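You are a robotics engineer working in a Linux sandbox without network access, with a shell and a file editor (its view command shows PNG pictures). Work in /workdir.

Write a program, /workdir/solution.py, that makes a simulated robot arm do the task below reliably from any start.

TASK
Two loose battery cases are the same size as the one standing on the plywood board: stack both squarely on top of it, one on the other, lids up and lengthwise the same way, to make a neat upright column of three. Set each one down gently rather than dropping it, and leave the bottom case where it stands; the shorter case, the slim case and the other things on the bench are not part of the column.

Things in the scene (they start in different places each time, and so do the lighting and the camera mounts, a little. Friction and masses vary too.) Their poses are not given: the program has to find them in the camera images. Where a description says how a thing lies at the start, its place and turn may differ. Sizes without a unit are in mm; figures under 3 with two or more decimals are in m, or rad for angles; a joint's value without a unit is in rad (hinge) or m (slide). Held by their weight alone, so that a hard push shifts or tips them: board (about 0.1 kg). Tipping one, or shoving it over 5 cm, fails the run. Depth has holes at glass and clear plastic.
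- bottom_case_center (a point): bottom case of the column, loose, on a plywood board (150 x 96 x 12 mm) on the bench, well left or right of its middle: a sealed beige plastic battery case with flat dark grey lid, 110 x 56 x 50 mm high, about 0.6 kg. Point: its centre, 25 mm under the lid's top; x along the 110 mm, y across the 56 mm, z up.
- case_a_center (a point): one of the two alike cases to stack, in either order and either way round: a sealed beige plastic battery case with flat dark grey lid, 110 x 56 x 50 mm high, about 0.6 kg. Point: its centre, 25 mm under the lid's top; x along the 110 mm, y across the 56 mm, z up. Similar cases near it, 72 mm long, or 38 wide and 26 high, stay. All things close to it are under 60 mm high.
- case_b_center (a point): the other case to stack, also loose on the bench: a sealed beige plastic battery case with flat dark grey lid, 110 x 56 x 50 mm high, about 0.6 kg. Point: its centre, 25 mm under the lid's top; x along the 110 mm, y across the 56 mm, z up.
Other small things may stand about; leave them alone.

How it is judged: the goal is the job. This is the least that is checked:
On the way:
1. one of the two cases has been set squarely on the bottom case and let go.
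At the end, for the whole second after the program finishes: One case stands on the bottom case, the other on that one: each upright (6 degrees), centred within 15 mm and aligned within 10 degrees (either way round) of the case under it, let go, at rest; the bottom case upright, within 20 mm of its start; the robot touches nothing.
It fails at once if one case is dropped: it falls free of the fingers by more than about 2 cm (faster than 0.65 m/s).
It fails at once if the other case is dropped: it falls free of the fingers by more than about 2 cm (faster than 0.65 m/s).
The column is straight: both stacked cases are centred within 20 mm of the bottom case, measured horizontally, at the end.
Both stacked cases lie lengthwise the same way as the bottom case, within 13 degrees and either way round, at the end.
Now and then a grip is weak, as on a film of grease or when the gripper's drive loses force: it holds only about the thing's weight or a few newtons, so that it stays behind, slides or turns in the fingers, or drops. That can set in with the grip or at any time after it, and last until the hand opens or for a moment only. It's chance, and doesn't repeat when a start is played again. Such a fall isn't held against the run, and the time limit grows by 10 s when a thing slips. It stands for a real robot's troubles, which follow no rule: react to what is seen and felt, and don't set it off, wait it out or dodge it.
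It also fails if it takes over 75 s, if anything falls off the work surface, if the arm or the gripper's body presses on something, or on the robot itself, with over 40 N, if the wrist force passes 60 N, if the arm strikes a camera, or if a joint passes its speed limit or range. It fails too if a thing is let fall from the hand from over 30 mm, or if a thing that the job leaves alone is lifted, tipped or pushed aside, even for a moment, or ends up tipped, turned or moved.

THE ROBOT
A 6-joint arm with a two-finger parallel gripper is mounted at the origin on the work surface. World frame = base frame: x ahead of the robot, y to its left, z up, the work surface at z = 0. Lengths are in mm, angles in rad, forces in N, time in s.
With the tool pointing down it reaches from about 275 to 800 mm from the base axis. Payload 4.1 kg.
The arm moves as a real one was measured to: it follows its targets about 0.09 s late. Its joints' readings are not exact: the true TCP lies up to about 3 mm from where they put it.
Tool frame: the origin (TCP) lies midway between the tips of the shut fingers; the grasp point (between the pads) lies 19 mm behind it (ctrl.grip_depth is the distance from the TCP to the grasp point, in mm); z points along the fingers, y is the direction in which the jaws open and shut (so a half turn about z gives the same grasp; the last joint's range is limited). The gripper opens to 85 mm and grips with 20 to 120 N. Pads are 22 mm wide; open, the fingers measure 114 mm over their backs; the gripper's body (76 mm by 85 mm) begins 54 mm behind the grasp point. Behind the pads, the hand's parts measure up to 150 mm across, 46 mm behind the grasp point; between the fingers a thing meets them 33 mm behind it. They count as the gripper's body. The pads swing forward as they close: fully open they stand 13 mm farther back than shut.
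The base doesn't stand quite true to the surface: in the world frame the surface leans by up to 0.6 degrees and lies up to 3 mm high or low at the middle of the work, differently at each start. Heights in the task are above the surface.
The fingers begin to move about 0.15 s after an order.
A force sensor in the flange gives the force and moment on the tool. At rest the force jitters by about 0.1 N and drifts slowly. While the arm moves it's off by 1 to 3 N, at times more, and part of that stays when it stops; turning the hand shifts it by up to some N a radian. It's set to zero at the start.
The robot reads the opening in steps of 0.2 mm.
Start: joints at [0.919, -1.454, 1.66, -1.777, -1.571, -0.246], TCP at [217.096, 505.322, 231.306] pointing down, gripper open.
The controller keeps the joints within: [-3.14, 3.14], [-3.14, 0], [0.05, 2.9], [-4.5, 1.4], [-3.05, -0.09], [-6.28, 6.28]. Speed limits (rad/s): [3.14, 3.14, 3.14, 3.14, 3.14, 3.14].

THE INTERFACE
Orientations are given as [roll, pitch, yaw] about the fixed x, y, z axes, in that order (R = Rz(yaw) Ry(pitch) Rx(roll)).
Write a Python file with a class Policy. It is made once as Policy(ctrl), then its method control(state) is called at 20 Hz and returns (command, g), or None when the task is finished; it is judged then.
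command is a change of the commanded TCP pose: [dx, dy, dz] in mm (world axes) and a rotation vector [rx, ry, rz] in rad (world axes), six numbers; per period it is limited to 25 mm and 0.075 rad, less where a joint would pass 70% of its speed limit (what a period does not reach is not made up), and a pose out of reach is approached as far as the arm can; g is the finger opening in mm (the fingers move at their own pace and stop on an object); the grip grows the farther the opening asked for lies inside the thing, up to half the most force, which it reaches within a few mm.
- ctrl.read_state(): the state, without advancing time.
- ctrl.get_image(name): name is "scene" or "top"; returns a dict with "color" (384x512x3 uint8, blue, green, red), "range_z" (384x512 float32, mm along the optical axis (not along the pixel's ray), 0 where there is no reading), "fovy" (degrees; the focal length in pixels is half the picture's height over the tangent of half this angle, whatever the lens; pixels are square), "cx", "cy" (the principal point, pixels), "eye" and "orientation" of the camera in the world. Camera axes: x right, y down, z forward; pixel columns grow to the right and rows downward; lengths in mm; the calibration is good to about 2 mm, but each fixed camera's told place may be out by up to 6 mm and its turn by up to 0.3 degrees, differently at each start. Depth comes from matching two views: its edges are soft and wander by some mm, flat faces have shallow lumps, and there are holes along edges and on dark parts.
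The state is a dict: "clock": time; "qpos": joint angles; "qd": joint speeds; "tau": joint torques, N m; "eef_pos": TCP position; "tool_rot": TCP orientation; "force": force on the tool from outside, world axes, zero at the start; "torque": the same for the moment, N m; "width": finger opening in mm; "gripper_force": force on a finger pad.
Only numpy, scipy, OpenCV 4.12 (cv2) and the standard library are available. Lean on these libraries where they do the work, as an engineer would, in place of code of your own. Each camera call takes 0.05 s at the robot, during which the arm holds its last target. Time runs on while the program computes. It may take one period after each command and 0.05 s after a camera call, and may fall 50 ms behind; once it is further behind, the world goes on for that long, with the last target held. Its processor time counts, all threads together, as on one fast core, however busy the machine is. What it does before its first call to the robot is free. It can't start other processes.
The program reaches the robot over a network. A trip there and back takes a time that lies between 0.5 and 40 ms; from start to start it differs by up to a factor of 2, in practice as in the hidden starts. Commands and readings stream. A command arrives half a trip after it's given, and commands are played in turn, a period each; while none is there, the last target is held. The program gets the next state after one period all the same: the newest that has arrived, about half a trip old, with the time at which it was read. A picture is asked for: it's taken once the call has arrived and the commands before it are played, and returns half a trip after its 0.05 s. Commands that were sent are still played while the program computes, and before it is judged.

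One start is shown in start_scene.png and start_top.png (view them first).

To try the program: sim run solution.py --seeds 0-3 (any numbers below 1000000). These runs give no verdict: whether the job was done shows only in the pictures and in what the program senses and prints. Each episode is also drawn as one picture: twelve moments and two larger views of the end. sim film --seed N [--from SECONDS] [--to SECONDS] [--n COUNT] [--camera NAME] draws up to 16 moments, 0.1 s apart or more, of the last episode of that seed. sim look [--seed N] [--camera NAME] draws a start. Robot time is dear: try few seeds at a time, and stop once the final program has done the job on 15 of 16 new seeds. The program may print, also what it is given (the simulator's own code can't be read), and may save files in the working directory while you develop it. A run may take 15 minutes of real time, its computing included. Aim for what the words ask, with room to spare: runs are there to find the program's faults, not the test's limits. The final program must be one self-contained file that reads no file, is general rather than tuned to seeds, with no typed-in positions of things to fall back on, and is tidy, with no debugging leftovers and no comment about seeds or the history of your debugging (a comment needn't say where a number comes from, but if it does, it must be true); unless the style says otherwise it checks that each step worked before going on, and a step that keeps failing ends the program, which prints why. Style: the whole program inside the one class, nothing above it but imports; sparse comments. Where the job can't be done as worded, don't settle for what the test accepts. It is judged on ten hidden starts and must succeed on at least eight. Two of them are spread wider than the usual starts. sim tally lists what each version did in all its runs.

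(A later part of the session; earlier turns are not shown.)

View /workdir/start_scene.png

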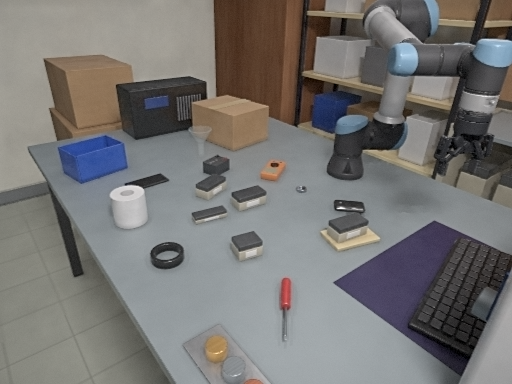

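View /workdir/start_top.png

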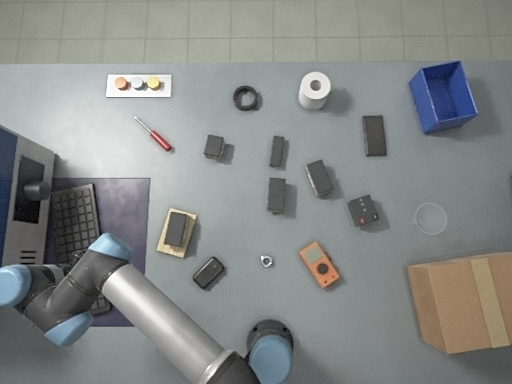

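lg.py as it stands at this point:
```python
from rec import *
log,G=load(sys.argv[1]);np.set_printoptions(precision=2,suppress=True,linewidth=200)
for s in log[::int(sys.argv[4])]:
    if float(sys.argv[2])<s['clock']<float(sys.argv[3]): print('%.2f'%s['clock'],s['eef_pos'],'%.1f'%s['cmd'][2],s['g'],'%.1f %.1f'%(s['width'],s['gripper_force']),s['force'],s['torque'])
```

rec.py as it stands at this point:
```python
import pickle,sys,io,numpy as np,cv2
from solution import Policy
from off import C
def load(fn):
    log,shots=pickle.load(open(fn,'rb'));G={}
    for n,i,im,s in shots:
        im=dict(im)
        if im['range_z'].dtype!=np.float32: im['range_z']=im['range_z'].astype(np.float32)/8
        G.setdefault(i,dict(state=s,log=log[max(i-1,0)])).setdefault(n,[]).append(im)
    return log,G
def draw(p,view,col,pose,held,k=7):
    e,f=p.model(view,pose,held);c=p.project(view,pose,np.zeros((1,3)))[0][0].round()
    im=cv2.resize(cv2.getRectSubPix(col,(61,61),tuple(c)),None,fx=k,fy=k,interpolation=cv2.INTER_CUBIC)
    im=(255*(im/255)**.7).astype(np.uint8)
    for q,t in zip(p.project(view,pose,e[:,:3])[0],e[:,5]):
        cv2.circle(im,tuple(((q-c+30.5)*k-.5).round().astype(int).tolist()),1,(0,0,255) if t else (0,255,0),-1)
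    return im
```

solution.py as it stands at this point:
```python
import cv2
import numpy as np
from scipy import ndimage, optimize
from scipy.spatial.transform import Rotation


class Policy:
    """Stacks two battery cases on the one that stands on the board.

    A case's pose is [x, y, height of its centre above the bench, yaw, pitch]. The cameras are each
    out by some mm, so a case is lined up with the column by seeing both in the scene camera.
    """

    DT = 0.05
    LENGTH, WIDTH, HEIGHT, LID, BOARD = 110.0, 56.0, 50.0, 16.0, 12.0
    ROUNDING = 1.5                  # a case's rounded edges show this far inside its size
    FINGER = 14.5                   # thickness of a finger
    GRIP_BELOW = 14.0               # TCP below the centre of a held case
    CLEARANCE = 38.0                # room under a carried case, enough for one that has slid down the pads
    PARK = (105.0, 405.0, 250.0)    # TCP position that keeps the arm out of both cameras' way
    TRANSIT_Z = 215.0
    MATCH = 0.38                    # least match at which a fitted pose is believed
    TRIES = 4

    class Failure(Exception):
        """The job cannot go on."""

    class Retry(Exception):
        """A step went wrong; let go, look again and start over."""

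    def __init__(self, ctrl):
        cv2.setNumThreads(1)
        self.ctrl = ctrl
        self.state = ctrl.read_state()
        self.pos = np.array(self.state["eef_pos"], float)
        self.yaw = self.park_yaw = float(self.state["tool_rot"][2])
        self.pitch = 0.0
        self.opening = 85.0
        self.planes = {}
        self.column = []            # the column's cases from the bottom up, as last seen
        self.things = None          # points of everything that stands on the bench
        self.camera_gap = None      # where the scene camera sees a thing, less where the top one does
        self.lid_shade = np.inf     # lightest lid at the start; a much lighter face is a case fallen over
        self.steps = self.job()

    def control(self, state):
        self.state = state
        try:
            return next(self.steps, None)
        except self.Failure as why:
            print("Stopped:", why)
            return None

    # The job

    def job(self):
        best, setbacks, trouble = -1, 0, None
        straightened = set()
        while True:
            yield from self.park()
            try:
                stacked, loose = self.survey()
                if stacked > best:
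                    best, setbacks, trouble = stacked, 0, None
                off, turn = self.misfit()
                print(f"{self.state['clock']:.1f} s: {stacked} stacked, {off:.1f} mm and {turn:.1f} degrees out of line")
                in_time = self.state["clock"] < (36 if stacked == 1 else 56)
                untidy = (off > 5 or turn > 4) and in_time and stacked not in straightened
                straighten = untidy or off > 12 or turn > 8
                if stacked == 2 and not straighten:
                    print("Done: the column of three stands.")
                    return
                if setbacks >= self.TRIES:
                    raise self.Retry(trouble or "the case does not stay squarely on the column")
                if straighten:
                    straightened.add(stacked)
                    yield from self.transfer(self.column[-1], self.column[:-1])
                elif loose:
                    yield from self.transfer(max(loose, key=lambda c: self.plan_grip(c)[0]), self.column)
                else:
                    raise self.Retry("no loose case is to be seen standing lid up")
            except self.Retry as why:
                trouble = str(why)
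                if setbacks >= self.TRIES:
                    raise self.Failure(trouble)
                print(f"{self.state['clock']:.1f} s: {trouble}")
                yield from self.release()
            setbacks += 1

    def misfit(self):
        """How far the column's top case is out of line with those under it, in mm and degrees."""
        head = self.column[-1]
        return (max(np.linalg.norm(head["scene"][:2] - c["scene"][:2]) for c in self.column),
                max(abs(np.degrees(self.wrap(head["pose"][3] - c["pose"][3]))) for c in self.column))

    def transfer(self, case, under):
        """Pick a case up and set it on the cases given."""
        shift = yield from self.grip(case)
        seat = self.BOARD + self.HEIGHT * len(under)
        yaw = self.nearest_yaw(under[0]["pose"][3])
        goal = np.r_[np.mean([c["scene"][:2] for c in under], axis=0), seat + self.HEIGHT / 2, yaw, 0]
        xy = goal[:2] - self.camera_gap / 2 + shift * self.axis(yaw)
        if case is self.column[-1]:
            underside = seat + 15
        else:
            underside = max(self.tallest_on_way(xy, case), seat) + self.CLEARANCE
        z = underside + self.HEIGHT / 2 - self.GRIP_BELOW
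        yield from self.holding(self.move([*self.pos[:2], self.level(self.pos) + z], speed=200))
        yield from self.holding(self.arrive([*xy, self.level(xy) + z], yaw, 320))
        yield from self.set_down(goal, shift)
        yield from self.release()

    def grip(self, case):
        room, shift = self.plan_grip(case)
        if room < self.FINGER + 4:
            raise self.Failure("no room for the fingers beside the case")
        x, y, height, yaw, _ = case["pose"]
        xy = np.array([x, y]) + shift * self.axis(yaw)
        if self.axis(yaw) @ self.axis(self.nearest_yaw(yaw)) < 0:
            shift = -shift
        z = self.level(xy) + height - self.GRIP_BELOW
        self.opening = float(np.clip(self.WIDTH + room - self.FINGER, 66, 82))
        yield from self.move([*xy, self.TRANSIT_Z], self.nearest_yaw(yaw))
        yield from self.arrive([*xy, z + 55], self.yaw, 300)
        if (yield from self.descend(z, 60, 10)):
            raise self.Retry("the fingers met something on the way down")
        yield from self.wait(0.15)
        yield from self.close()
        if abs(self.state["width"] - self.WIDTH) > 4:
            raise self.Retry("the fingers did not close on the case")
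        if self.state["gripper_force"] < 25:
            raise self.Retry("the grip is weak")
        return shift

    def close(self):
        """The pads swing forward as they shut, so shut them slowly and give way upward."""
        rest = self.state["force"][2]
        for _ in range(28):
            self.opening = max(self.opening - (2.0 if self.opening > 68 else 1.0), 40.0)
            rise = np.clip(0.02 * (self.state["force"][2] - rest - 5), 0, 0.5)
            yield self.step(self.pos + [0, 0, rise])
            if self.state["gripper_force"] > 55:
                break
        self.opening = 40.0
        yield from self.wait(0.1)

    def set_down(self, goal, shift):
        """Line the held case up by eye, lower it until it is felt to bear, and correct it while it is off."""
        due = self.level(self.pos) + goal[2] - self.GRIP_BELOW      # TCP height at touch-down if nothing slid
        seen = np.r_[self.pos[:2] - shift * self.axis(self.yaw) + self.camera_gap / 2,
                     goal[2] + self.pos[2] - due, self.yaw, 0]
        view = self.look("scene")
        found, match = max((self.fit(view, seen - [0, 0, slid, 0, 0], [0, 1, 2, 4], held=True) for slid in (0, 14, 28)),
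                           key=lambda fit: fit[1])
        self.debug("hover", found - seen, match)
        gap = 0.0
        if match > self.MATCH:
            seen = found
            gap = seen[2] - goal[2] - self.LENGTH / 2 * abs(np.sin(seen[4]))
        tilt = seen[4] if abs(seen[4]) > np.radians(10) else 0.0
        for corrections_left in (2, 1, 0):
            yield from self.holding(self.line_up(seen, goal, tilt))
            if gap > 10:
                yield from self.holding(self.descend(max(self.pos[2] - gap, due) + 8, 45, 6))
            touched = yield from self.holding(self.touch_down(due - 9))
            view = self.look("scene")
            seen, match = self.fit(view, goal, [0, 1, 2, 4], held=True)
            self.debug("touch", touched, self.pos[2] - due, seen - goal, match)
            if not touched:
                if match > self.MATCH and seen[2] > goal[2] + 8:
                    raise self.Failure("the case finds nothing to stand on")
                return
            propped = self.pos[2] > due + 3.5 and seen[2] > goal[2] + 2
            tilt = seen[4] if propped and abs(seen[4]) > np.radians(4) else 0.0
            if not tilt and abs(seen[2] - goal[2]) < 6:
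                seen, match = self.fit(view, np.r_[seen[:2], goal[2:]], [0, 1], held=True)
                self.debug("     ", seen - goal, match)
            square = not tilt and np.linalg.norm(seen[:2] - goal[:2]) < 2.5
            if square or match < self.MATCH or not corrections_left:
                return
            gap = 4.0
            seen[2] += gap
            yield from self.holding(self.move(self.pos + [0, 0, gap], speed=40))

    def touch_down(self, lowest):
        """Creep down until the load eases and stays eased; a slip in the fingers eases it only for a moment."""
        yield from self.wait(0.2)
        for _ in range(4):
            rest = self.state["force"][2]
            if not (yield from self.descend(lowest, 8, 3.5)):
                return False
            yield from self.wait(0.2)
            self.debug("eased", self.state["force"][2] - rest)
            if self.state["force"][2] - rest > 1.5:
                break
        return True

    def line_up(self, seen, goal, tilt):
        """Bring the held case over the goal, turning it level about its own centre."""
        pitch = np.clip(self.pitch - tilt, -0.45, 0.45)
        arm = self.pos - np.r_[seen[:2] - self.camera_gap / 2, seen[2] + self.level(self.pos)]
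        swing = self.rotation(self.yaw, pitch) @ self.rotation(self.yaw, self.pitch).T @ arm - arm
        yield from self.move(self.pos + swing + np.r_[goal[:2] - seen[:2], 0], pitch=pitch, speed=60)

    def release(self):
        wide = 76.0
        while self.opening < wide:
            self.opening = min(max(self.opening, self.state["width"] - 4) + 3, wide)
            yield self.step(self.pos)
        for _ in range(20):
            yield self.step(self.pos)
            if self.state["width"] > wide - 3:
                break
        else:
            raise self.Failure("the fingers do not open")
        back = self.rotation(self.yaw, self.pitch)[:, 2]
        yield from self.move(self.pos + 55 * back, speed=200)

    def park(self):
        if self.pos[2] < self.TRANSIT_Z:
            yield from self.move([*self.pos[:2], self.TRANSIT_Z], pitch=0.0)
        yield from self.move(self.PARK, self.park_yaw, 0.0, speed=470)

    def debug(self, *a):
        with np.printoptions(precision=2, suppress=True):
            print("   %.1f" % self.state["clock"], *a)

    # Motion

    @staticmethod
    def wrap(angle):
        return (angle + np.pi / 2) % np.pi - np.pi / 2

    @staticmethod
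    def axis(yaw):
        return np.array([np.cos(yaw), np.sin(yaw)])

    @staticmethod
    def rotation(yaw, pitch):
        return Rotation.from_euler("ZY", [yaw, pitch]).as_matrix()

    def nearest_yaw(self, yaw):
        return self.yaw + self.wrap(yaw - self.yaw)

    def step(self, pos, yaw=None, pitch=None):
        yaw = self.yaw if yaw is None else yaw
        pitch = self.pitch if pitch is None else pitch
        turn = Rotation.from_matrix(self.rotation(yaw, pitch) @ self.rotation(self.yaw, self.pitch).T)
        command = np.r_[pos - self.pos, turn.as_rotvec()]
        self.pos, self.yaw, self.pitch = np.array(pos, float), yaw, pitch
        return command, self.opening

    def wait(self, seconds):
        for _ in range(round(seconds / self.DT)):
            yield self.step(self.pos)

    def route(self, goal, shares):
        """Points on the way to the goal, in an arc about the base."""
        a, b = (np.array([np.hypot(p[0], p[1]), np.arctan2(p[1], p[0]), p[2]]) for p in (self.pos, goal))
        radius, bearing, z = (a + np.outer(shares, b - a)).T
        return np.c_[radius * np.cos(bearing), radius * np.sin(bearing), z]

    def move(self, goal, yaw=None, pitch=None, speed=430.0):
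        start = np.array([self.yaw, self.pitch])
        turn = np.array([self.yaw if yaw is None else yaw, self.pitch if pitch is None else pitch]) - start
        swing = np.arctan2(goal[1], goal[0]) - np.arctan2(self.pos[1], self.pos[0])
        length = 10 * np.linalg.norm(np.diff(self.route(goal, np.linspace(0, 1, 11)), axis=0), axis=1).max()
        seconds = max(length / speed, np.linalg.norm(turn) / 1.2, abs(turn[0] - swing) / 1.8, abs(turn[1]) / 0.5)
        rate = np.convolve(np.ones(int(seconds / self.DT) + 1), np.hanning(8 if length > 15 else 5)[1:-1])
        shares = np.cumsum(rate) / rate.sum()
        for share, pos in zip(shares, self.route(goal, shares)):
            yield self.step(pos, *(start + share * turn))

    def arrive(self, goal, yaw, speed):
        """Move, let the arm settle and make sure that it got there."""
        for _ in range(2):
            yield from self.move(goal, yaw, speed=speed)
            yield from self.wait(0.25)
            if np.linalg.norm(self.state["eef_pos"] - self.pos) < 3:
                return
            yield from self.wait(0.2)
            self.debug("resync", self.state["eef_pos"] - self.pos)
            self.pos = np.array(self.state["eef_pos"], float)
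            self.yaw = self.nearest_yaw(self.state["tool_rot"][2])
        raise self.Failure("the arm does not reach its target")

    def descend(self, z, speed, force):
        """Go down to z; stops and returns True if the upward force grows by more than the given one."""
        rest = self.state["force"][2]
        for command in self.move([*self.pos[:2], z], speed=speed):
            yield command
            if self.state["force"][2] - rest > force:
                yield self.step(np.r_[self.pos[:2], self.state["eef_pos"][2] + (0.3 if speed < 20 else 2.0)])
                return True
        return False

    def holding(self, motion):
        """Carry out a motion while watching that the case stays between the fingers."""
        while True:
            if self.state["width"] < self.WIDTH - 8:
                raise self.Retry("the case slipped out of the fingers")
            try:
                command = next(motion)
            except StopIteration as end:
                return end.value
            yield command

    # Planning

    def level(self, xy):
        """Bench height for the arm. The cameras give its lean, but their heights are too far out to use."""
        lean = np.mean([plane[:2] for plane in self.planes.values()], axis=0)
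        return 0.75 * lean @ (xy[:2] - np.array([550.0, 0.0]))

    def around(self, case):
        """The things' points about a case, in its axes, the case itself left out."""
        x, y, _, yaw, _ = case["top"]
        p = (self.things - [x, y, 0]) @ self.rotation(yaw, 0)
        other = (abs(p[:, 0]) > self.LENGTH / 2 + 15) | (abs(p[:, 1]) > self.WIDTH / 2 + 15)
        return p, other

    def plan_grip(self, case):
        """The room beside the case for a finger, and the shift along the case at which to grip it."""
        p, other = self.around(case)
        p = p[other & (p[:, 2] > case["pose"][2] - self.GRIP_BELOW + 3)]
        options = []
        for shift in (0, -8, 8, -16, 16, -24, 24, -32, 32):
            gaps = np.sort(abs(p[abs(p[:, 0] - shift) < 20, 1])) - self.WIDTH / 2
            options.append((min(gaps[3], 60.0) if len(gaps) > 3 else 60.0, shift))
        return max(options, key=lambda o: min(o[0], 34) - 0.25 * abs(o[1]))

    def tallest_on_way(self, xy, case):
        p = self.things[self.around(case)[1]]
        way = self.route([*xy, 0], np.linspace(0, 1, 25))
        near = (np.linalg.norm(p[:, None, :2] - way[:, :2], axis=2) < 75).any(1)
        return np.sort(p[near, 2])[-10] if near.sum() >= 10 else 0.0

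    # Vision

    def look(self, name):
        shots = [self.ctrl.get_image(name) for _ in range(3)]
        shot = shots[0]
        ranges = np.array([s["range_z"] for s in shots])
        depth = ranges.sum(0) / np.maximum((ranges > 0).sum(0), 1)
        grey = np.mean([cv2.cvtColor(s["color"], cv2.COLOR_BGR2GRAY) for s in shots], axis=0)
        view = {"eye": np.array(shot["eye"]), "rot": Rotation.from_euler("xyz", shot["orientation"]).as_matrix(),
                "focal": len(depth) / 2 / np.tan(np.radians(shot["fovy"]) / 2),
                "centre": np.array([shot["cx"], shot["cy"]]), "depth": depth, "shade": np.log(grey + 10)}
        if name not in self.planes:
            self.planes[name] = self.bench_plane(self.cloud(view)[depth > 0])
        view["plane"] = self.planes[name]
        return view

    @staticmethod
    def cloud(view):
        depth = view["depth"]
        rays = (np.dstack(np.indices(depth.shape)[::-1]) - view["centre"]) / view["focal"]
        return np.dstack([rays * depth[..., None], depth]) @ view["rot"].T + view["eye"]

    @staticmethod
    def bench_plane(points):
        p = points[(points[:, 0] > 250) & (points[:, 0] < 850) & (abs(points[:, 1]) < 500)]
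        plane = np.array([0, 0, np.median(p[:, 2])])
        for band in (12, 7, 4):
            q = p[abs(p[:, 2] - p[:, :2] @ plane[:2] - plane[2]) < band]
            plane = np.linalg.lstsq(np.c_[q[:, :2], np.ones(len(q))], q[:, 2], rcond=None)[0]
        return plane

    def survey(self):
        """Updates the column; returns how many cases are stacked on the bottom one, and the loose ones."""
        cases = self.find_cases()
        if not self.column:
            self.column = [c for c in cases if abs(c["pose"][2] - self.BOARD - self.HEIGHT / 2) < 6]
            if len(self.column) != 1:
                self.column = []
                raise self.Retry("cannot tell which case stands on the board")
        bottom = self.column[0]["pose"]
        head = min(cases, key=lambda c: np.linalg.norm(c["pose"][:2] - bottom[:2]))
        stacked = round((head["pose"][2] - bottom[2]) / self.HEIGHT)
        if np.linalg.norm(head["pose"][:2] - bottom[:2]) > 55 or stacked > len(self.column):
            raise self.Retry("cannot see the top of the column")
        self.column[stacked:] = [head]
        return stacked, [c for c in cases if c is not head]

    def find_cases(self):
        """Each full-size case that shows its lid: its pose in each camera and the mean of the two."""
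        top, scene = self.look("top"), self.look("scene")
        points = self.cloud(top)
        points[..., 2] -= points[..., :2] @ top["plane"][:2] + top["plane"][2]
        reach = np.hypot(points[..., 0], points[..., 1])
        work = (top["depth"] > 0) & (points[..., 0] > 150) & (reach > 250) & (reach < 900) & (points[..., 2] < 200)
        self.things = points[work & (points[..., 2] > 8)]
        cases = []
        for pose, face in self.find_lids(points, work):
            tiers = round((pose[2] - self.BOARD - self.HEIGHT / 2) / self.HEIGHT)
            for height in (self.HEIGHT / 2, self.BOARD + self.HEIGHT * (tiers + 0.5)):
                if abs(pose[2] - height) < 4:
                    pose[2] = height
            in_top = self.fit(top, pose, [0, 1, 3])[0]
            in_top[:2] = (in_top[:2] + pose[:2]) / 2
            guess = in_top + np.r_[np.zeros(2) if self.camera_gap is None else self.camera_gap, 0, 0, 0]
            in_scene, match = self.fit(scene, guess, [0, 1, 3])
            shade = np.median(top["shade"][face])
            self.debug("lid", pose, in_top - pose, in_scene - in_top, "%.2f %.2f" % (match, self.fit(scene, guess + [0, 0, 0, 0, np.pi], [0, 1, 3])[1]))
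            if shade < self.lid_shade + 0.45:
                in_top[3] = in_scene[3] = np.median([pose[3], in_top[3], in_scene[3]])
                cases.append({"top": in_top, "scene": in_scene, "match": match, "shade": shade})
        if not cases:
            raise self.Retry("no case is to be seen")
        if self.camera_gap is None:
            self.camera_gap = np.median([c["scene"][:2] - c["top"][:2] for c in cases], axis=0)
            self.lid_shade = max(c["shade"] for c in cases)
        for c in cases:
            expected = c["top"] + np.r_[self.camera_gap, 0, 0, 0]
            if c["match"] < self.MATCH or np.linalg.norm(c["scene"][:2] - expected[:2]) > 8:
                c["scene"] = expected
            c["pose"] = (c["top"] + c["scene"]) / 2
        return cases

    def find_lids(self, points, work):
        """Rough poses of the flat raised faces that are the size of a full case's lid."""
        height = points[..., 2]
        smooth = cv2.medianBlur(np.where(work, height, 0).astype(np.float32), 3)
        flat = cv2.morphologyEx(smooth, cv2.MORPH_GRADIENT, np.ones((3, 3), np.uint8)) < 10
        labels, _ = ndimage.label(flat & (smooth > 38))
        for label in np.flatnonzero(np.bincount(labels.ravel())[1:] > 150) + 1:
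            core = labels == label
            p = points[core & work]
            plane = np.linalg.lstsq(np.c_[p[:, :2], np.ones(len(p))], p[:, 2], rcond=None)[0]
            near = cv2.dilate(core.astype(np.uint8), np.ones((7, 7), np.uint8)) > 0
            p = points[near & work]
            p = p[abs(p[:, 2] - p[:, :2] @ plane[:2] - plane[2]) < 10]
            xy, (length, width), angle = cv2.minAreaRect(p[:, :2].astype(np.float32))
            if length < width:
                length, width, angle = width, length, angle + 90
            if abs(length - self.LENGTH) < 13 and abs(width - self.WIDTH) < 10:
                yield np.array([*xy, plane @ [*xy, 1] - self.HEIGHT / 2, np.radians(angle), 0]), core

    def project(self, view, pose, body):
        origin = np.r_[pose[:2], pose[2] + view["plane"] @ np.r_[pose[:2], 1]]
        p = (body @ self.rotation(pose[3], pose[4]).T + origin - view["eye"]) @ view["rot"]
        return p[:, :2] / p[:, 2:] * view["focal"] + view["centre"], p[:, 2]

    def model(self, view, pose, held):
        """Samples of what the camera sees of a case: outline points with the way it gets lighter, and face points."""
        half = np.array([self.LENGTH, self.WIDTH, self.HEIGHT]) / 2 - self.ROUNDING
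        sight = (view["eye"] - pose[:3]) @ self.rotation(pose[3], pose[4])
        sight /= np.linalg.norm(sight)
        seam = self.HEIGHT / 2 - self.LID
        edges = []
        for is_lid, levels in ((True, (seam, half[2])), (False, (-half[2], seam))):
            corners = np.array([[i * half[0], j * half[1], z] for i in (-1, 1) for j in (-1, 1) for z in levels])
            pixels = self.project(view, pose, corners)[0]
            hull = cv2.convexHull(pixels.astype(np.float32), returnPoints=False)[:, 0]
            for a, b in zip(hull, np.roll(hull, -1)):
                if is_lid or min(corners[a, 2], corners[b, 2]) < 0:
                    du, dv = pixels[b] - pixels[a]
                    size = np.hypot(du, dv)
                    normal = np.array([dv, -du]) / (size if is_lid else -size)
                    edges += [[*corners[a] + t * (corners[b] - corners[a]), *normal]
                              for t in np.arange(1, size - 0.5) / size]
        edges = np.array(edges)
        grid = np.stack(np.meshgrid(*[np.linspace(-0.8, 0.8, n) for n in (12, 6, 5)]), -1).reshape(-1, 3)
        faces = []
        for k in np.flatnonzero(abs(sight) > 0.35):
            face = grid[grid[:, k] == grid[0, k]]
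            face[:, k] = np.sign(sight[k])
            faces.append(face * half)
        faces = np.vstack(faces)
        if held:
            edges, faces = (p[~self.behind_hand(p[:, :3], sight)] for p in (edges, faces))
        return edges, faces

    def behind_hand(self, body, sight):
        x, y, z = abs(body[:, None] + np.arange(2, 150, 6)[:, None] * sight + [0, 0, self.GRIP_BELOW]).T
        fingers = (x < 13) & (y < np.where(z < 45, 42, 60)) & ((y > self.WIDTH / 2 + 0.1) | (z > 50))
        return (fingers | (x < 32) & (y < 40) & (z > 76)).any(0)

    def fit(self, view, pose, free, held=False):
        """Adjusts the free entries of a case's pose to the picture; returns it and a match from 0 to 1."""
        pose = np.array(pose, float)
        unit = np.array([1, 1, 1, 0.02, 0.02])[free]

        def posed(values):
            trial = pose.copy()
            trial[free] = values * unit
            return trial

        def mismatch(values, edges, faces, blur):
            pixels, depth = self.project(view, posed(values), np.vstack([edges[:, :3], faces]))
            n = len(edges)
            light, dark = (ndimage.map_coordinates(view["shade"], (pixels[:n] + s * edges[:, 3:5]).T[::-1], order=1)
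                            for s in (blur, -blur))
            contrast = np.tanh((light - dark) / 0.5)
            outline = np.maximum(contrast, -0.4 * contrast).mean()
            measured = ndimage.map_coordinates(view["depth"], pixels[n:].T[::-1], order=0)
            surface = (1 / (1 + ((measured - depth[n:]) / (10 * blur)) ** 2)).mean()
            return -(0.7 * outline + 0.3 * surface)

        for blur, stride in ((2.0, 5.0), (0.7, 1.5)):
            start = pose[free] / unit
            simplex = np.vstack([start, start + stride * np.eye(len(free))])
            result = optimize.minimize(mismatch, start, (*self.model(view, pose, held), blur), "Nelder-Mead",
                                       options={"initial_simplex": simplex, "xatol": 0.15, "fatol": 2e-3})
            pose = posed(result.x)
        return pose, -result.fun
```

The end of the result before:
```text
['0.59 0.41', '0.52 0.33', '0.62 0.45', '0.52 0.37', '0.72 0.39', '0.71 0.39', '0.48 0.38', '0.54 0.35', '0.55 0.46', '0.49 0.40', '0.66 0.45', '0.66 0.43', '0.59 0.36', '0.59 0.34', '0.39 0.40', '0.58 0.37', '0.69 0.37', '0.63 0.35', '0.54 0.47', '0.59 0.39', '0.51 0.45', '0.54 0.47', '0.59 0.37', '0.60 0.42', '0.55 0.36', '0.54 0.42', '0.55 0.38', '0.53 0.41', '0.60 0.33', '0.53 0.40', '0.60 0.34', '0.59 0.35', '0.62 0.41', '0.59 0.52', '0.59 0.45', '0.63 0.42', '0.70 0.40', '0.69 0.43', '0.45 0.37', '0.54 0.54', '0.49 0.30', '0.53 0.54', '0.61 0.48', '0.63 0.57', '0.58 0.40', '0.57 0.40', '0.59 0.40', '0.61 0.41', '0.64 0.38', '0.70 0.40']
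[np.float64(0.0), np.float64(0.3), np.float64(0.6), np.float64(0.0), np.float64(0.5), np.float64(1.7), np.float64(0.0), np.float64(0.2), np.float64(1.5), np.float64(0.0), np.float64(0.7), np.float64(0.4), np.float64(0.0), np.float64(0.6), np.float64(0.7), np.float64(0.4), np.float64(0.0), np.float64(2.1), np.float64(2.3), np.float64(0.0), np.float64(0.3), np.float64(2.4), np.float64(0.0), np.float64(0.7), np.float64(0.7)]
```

```bash
cd /workdir; python3 - <<'E'
s=open('solution.py').read()
i=s.index('            self.debug("lid"');j=s.index('                in_top[3] = in_scene')
s=s[:i]+'''            if shade < self.lid_shade + 0.45 or match > self.fit(scene, guess + [0, 0, 0, 0, np.pi], [0, 1, 3])[1]:
'''+s[j:]
s=s.replace("MATCH = 0.38","MATCH = 0.42").replace("a much lighter face is a case fallen over","a much lighter face is glare or a case upside down")
open('solution.py','w').write(s)
E
cat > injA.txt <<'E'

_Q=Policy
class Policy(_Q):
    tilts=[0.25,-0.12,0,0,0,0]
    def twist(self,a):
        ax=self.rotation(self.yaw,0)[:,1]
        for _ in range(10): yield np.r_[0,0,0,ax*a/10],self.opening
        yield from self.wait(0.3)
    def set_down(self,goal,shift):
        a=self.tilts.pop(0); print('inject tilt',a)
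        yield from self.twist(a); self.a=a
        yield from super().set_down(goal,shift)
    def release(self):
        yield from super().release()
        yield from self.twist(-getattr(self,'a',0)); self.a=0
E
cat > injB.txt <<'E'

_Q=Policy
class Policy(_Q):
    n=0
    def arrive(self,goal,yaw,speed):
        if speed==320:
            self.n+=1;self.d0=np.linalg.norm(self.pos[:2]-goal[:2]);k=0
        for c,g in super().arrive(goal,yaw,speed):
            if speed==320 and self.n in(1,3) and np.linalg.norm(self.pos[:2]-goal[:2])<self.d0*.7 and k<4:
                k+=1;g=58.5;print('inject',k)
            yield c,g
E
mv data/r* old/; cat solution.py wrap.txt injA.txt > devA.py; cat solution.py wrap.txt injB.txt > devB.py; sim run devA.py --seeds 20-21; sim run devB.py --seeds 22-23
```

```text
seed 20: ran (41.11 s, 0.09 s of it while the program computed)
  peaks (forces smoothed over 0.04 s; joint_speed as a share of its limit): {'wrist_N': 10.02, 'joint_speed': 0.55}
  printed:
    /workdir/data/r14092_164520.pkl
    0.6 s: 0 stacked, 0.0 mm and 0.0 degrees out of line
    inject tilt 0.25
       10.8 hover [-9.45  2.29 -0.92  0.    0.26] 0.6033246312402031
       15.5 eased 1.6904375533676697
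       15.5 touch True 0.9901428542444535 [0.46 0.19 0.98 0.   0.02] 0.6298804872075883
       15.5       [-0.6  -0.63  0.    0.    0.  ] 0.6177372482033057
    20.0 s: 1 stacked, 0.8 mm and 0.3 degrees out of line
    inject tilt -0.12
       29.4 hover [ 1.18 -1.36  1.19  0.   -0.11] 0.5575153296514711
       32.2 eased 3.9786042561495316
       32.2 touch True 6.028395568496052 [-0.69 -2.28  6.94  0.   -0.13] 0.649997190492695
       35.0 eased 2.4269222853388253
       35.0 touch True 1.140801049586969 [-0.32 -0.1   1.87  0.    0.  ] 0.6305067492076806
       35.0       [-1.88 -1.29  0.    0.    0.  ] 0.6085303250663567
    39.3 s: 2 stacked, 1.5 mm and 0.8 degrees out of line
    Done: the column of three stands.
seed 21: ran (42.85 s, 0.08 s of it while the program computed)
  peaks (forces smoothed over 0.04 s; joint_speed as a share of its limit): {'wrist_N': 8.08, 'joint_speed': 0.52}
  printed:
    /workdir/data/r14092_12514.pkl
    0.6 s: 0 stacked, 0.0 mm and 0.0 degrees out of line
    inject tilt 0.25
       10.8 hover [ 3.63  7.08 -2.5   0.    0.26] 0.5438259025394823
       15.7 eased 2.986125044095624
       15.7 touch True 2.8997197070172547 [0.   2.83 1.84 0.   0.  ] 0.6594731444849716
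       15.7       [-1.56  1.17  0.    0.    0.  ] 0.6392399680657254
    21.4 s: 1 stacked, 0.8 mm and 0.3 degrees out of line
    inject tilt -0.12
       31.0 hover [ 6.09  4.84 -2.84  0.   -0.11] 0.5982427164670399
       33.2 eased 1.9759460564748936
       33.2 touch True 14.614890980740029 [-0.16  1.29  4.84  0.   -0.1 ] 0.6758496609176704
       35.7 eased 4.042993894733987
       35.7 touch True 9.630591406842967 [-0.04  2.06  1.29  0.    0.02] 0.7058495536450525
       35.7       [-0.59  0.93  0.    0.    0.  ] 0.6882868070379422
    41.1 s: 2 stacked, 1.0 mm and 0.4 degrees out of line
    Done: the column of three stands.
seed 20 drawn, picture: /workdir/pics/film_26_20.png
seed 21 drawn, picture: /workdir/pics/film_26_21.png
2 run
seed 22: ran (62.04 s, 0.06 s of it while the program computed)
  peaks (forces smoothed over 0.04 s; joint_speed as a share of its limit): {'wrist_N': 10.13, 'joint_speed': 0.3}
  printed:
    /workdir/data/r14148_64000.pkl
    0.6 s: 0 stacked, 0.0 mm and 0.0 degrees out of line
    inject 1
    inject 2
    inject 3
    inject 4
    8.7 s: the case slipped out of the fingers
    11.6 s: 0 stacked, 0.0 mm and 0.0 degrees out of line
       19.4 hover [ 1.52 -0.03  0.07  0.    0.02] 0.6752280388387343
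       22.5 eased 3.1572256409453647
       22.5 touch True 0.4455001276257633 [-1.05 -0.34 -0.95  0.   -0.02] 0.6545746728903559
       22.5       [-0.46  0.01  0.    0.    0.  ] 0.6547592437357435
    25.6 s: 1 stacked, 1.1 mm and 1.3 degrees out of line
    inject 1
    inject 2
    inject 3
    inject 4
    33.6 s: the case slipped out of the fingers
    36.1 s: 1 stacked, 1.3 mm and 1.1 degrees out of line
       43.3 hover [ 0.82  1.58 -0.91  0.    0.04] 0.5778205288467801
       46.5 eased 4.703544034368601
       46.5 touch True 0.9393789622895241 [0.38 0.64 1.5  0.   0.06] 0.6492174526331831
       46.5       [1.61 0.64 0.   0.   0.  ] 0.6142556956667139
    49.4 s: 2 stacked, 2.4 mm and 5.9 degrees out of line
       55.0 hover [0.02 0.18 1.3  0.   0.07] 0.6553956116524071
       57.4 eased 3.6727093290112918
       57.4 touch True 0.6256423652093872 [1.41 0.72 0.72 0.   0.02] 0.6804270752694002
       57.4       [0.43 0.6  0.   0.   0.  ] 0.6740337722892774
    60.3 s: 2 stacked, 1.3 mm and 0.7 degrees out of line
    Done: the column of three stands.
seed 23: ran (61.33 s, 0.11 s of it while the program computed)
  peaks (forces smoothed over 0.04 s; joint_speed as a share of its limit): {'wrist_N': 8.75, 'joint_speed': 0.55}
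  printed:
    /workdir/data/r14148_113221.pkl
    0.6 s: 0 stacked, 0.0 mm and 0.0 degrees out of line
    8.4 s: the case slipped out of the fingers
    12.9 s: 0 stacked, 0.0 mm and 0.0 degrees out of line
    20.6 s: the case slipped out of the fingers
    25.2 s: 0 stacked, 0.0 mm and 0.0 degrees out of line
    inject 1
    inject 2
    inject 3
    inject 4
    34.0 s: the case slipped out of the fingers
    37.8 s: 0 stacked, 0.0 mm and 0.0 degrees out of line
       46.1 hover [-2.96  0.06 -0.01  0.    0.03] 0.5005063179011262
       49.2 eased 3.3333306516496455
       49.2 touch True 1.1548825449652895 [ 0.03  0.88  2.74  0.   -0.01] 0.6396727082123426
       49.2       [-1.9  -1.62  0.    0.    0.  ] 0.6136350948599874
    53.5 s: 1 stacked, 1.8 mm and 0.2 degrees out of line
    53.5 s: no loose case is to be seen standing lid up
    55.0 s: 1 stacked, 2.2 mm and 0.2 degrees out of line
    55.0 s: no loose case is to be seen standing lid up
    56.5 s: 1 stacked, 1.8 mm and 0.0 degrees out of line
    56.5 s: no loose case is to be seen standing lid up
    58.0 s: 1 stacked, 1.9 mm and 0.2 degrees out of line
    58.0 s: no loose case is to be seen standing lid up
    59.5 s: 1 stacked, 2.0 mm and 0.0 degrees out of line
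    Stopped: no loose case is to be seen standing lid up
seed 22 drawn, picture: /workdir/pics/film_28_22.png
seed 23 drawn, picture: /workdir/pics/film_28_23.png
2 run
```

View /workdir/pics/film_28_23.png

```bash
cd /workdir; python3 lg.py data/r14148_113221.pkl 7 8.6 2; echo;python3 lg.py data/r14148_113221.pkl 19 20.8 2; cat > o6.py <<'E'
from rec import *
log,G=load(sys.argv[1]);T=[]
for d in G.values():
    if 'top' in d and len(T)<4:
        T.append(np.vstack([cv2.resize(d[n][0]['color'][sl],None,fx=2,fy=2,interpolation=cv2.INTER_CUBIC) for n,sl in(('top',np.s_[90:270,170:420]),('scene',np.s_[120:300,120:370]))]))
cv2.imwrite('a.png',np.hstack(T))
E
python3 o6.py data/r14148_113221.pkl
```

View /workdir/a.png

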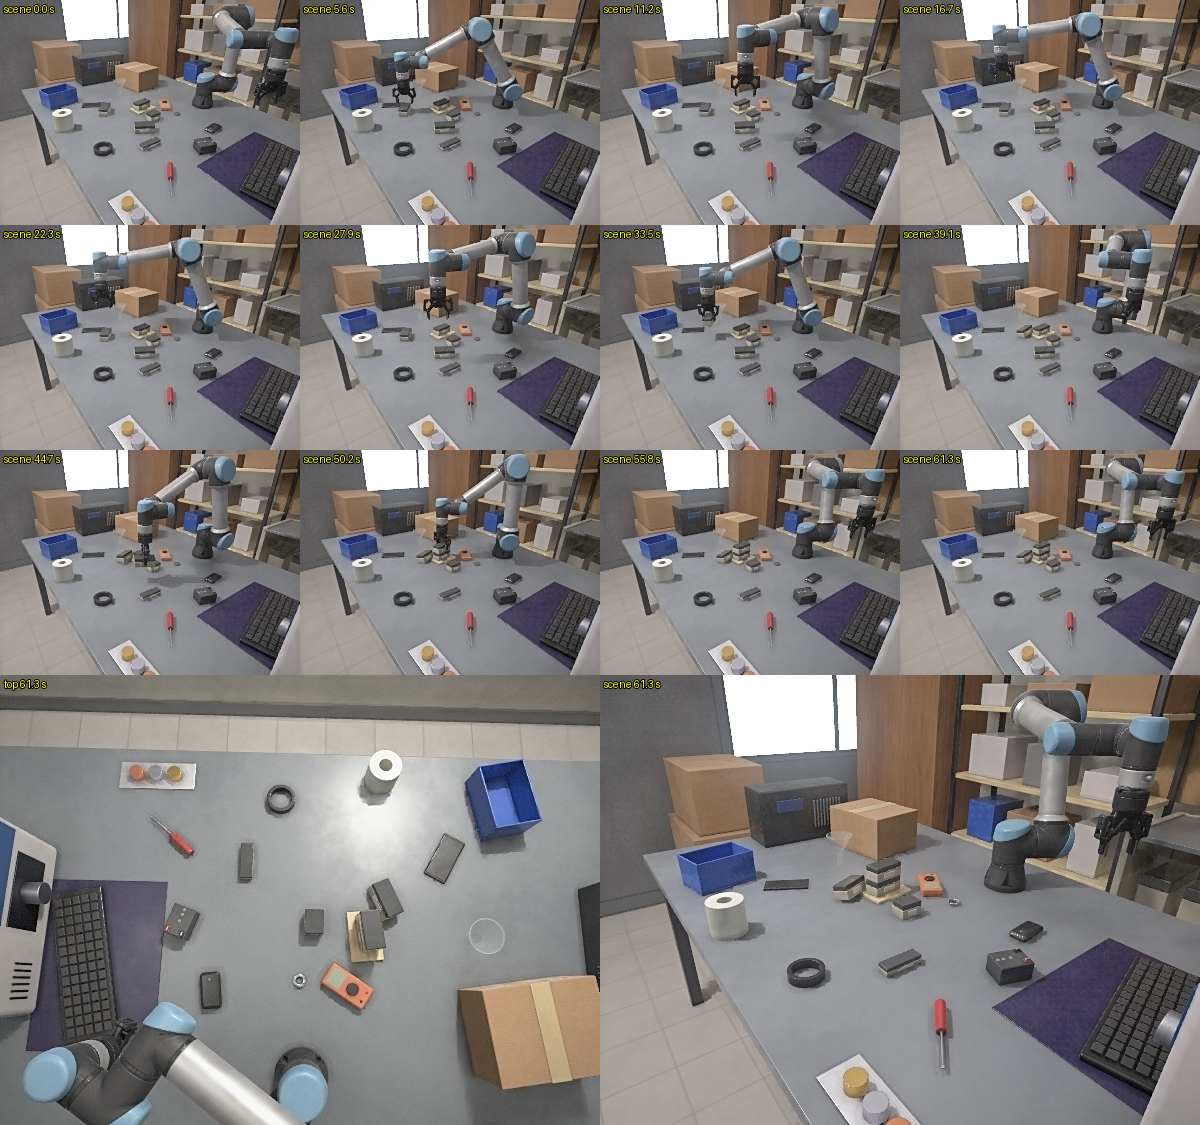

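```text
7.04 [ 626.69 -284.91   12.09] 12.1 65.0 70.9 0.0 [ 0.13 -1.37  0.2 ] [ 0.01 -0.    0.05]
7.14 [ 626.69 -284.9    12.05] 12.1 63.0 67.3 0.0 [ 0.33 -1.53  0.47] [-0.    0.    0.04]
7.24 [ 626.69 -284.9    12.07] 12.1 61.0 65.3 0.0 [ 0.17 -1.44  0.43] [0.01 0.01 0.04]
7.34 [ 626.71 -284.89   12.06] 12.1 59.0 63.2 0.0 [ 0.26 -1.81  0.2 ] [0.01 0.01 0.04]
7.44 [ 626.76 -284.97   12.13] 12.1 57.0 61.4 0.3 [ 0.73 -2.38  1.41] [-0.11 -0.23  0.03]
7.54 [ 626.91 -285.11   12.35] 12.1 55.0 59.3 0.2 [ 1.01 -1.68  1.23] [-0.09 -0.17  0.04]
7.64 [ 626.91 -285.11   12.34] 12.1 53.0 57.3 0.2 [ 1.15 -1.96  1.51] [-0.09 -0.16  0.03]
7.74 [ 626.89 -285.08   12.45] 12.1 51.0 55.8 30.9 [ 0.88 -2.14 -0.5 ] [-0.17 -0.19  0.03]
7.84 [ 626.94 -285.13   12.61] 12.1 40.0 55.4 64.9 [-0.92 -0.74  5.73] [-0.02  0.14  0.03]
7.94 [ 626.94 -285.14   12.59] 14.7 40.0 55.4 64.8 [-0.39 -0.8   4.83] [-0.09 -0.1   0.01]
8.04 [ 626.68 -284.94   12.86] 26.7 40.0 55.8 24.8 [ 0.62 -1.66 -2.99] [-0.12 -0.19  0.03]
8.14 [ 626.4  -284.72   18.57] 44.9 40.0 55.8 18.9 [ 0.86 -0.96 -2.98] [-0.2  -0.23  0.02]
8.24 [ 626.42 -284.75   33.21] 63.7 40.0 55.8 11.3 [-0.69 -0.01 -1.73] [0.11 0.13 0.03]
8.34 [ 626.59 -284.82   51.76] 82.5 40.0 54.7 18.5 [-0.33  0.34 -0.96] [0.06 0.06 0.03]
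8.44 [ 626.75 -284.93   70.79] 82.5 49.43 40.8 0.0 [ 0.13 -0.73 -0.35] [-0.01 -0.02 -0.  ]
8.54 [ 627.16 -285.19   82.19] 82.5 55.43 40.0 0.0 [ 0.49 -0.57  1.44] [-0.02 -0.02  0.  ]

19.04 [ 624.8  -282.53   12.06] 12.1 72.0 80.8 0.0 [ 0.22 -0.92  0.19] [-0.    0.    0.01]
19.14 [ 624.79 -282.53   12.05] 12.1 68.0 76.8 0.0 [ 0.23 -0.9  -0.3 ] [ 0.   -0.01  0.03]
19.24 [ 624.8  -282.52   12.05] 12.1 66.0 72.8 0.0 [ 0.33 -0.94  0.04] [0.01 0.01 0.01]
19.34 [ 624.78 -282.52   12.04] 12.1 64.0 68.9 0.0 [ 0.25 -1.    0.02] [ 0.01 -0.    0.01]
19.44 [ 624.78 -282.53   12.05] 12.1 62.0 66.3 0.0 [-0.11 -1.02 -0.16] [-0.01 -0.01  0.01]
19.54 [ 624.78 -282.53   12.04] 12.1 60.0 64.3 0.0 [ 0.23 -0.84  0.15] [-0.02 -0.01  0.02]
19.64 [ 624.78 -282.55   12.06] 12.1 58.0 62.4 0.0 [ 0.24 -1.1  -0.14] [ 0.02 -0.    0.03]
19.74 [ 624.97 -282.69   12.24] 12.1 56.0 60.4 0.2 [ 1.42 -1.16  1.22] [-0.06 -0.14  0.03]
19.84 [ 625.03 -282.74   12.34] 12.1 54.0 58.3 0.2 [ 0.71 -1.12  1.06] [-0.11 -0.16  0.02]
19.94 [ 625.   -282.75   12.34] 12.1 52.0 56.3 0.2 [ 1.12 -1.3   1.21] [-0.07 -0.15  0.02]
20.04 [ 625.01 -282.78   12.55] 12.1 40.0 55.4 64.2 [ 0.91 -1.51 -1.19] [-0.14 -0.15  0.01]
20.14 [ 625.03 -282.75   12.58] 12.6 40.0 55.4 64.9 [-0.73 -0.27  5.07] [-0.04  0.1   0.02]
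20.24 [ 625.03 -282.74   12.6 ] 19.4 40.0 55.4 64.8 [ 1.3  -1.87  0.87] [-0.37 -0.47  0.02]
20.34 [ 624.56 -282.41   14.52] 35.5 40.0 55.8 20.4 [ 0.42 -1.66 -3.19] [-0.16 -0.2   0.02]
20.44 [ 624.49 -282.39   24.96] 54.2 40.0 55.8 14.3 [ 0.26 -0.39 -1.53] [-0.05 -0.09  0.02]
20.54 [ 624.61 -282.43   42.29] 73.0 40.0 55.6 11.9 [-1.   -0.42 -0.39] [0.1  0.1  0.02]
20.64 [ 624.8  -282.54   61.2 ] 82.3 46.6 47.6 0.0 [ 0.44 -0.87  0.26] [-0.01 -0.02  0.03]
20.74 [ 625.13 -282.73   78.66] 82.3 52.6 40.0 0.0 [ 0.35 -0.09  2.26] [-0.03 -0.05  0.02]
```

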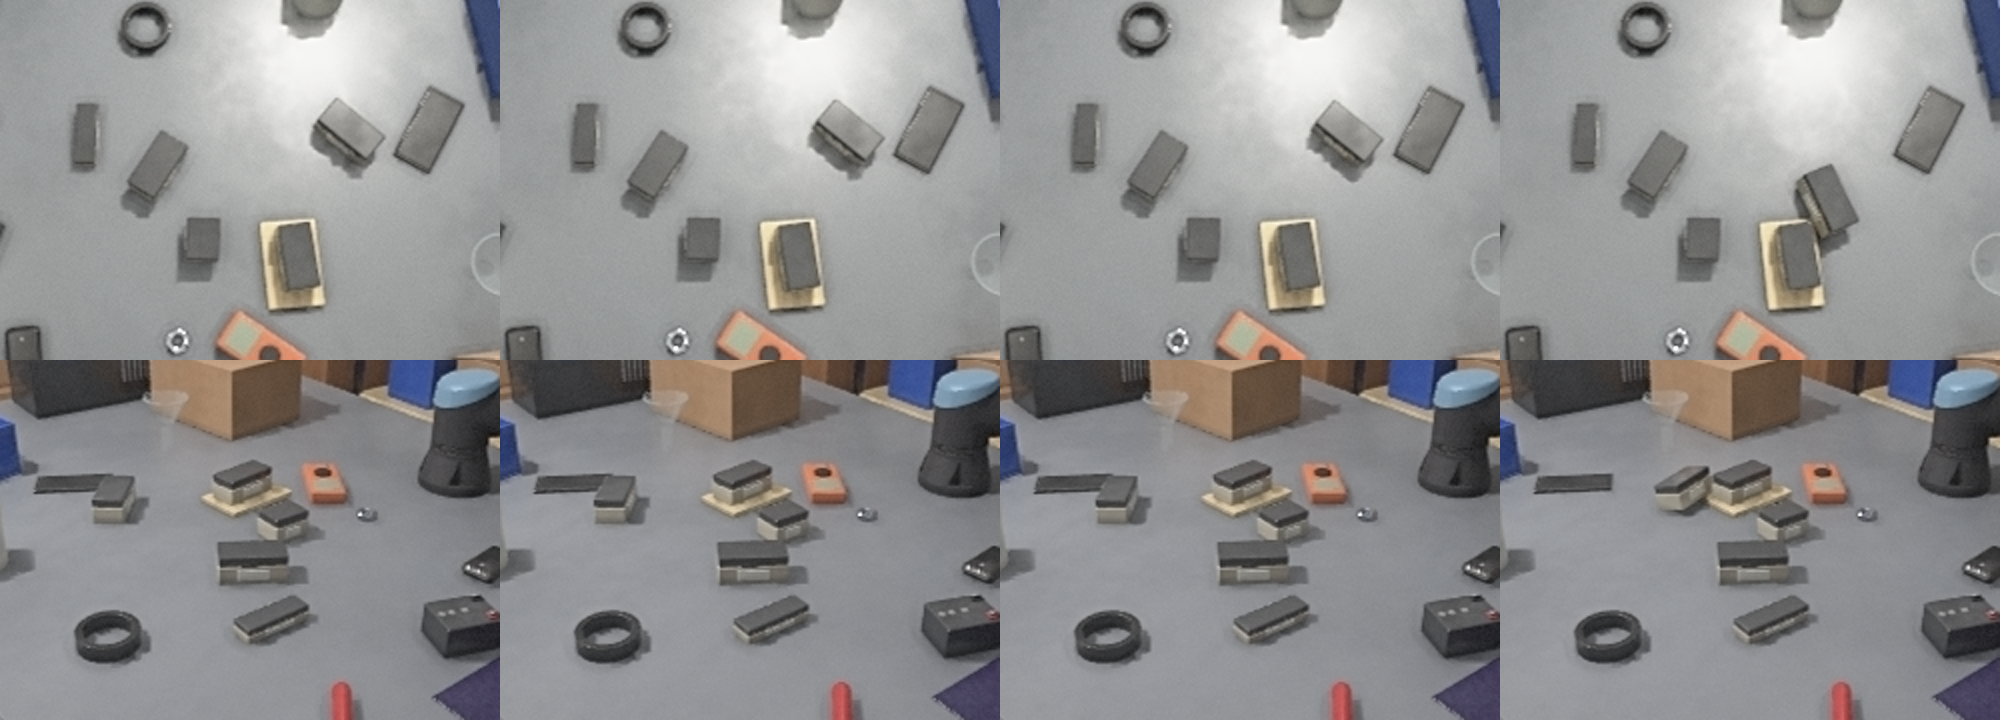

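```bash
cd /workdir; cat > o7.py <<'E'
from rec import *
from scipy import ndimage
log,G=load('data/r14148_113221.pkl');S=[d for d in G.values() if 'top' in d];T=[]
p=Policy(C(S[0]));p.survey()
for d in S[3:6]:
    p.ctrl=C(d);top=p.look('top');P=p.cloud(top);P[...,2]-=P[...,:2]@top['plane'][:2]+top['plane'][2];H=np.where(top['depth']>0,P[...,2],0)
    sm=cv2.medianBlur(H.astype(np.float32),3);fl=(cv2.morphologyEx(sm,cv2.MORPH_GRADIENT,np.ones((3,3),np.uint8))<10)&(sm>38)
    h=cv2.applyColorMap(np.clip(H*2.2,0,255).astype(np.uint8),cv2.COLORMAP_TURBO);sl=np.s_[160:250,285:365]
    T.append(np.vstack([cv2.resize(x[sl],None,fx=5,fy=5,interpolation=0) for x in(h,h*fl[...,None])]))
    L,n=ndimage.label(fl);c=L==L[190,329];q=P[c];pl=np.linalg.lstsq(np.c_[q[:,:2],np.ones(len(q))],q[:,2],rcond=None)[0];print(c.sum(),pl,cv2.minAreaRect(q[:,:2].astype(np.float32)))
cv2.imwrite('a.png',np.hstack(T))
E
python3 o7.py
```

View /workdir/a.png

```text
382 [-2.84958719e-02  9.88528225e-02  9.48524363e+01] ((503.2453308105469, -245.06028747558594), (96.24894714355469, 50.05318832397461), 24.588151931762695)
390 [-1.07181928e-02  7.15602474e-02  7.91510796e+01] ((501.91790771484375, -242.8759002685547), (95.87818145751953, 52.93726348876953), 21.072925567626953)
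380 [-1.50970003e-02  9.33353163e-02  8.68923036e+01] ((502.6084289550781, -244.24510192871094), (94.97481536865234, 52.4645881652832), 17.442302703857422)
```

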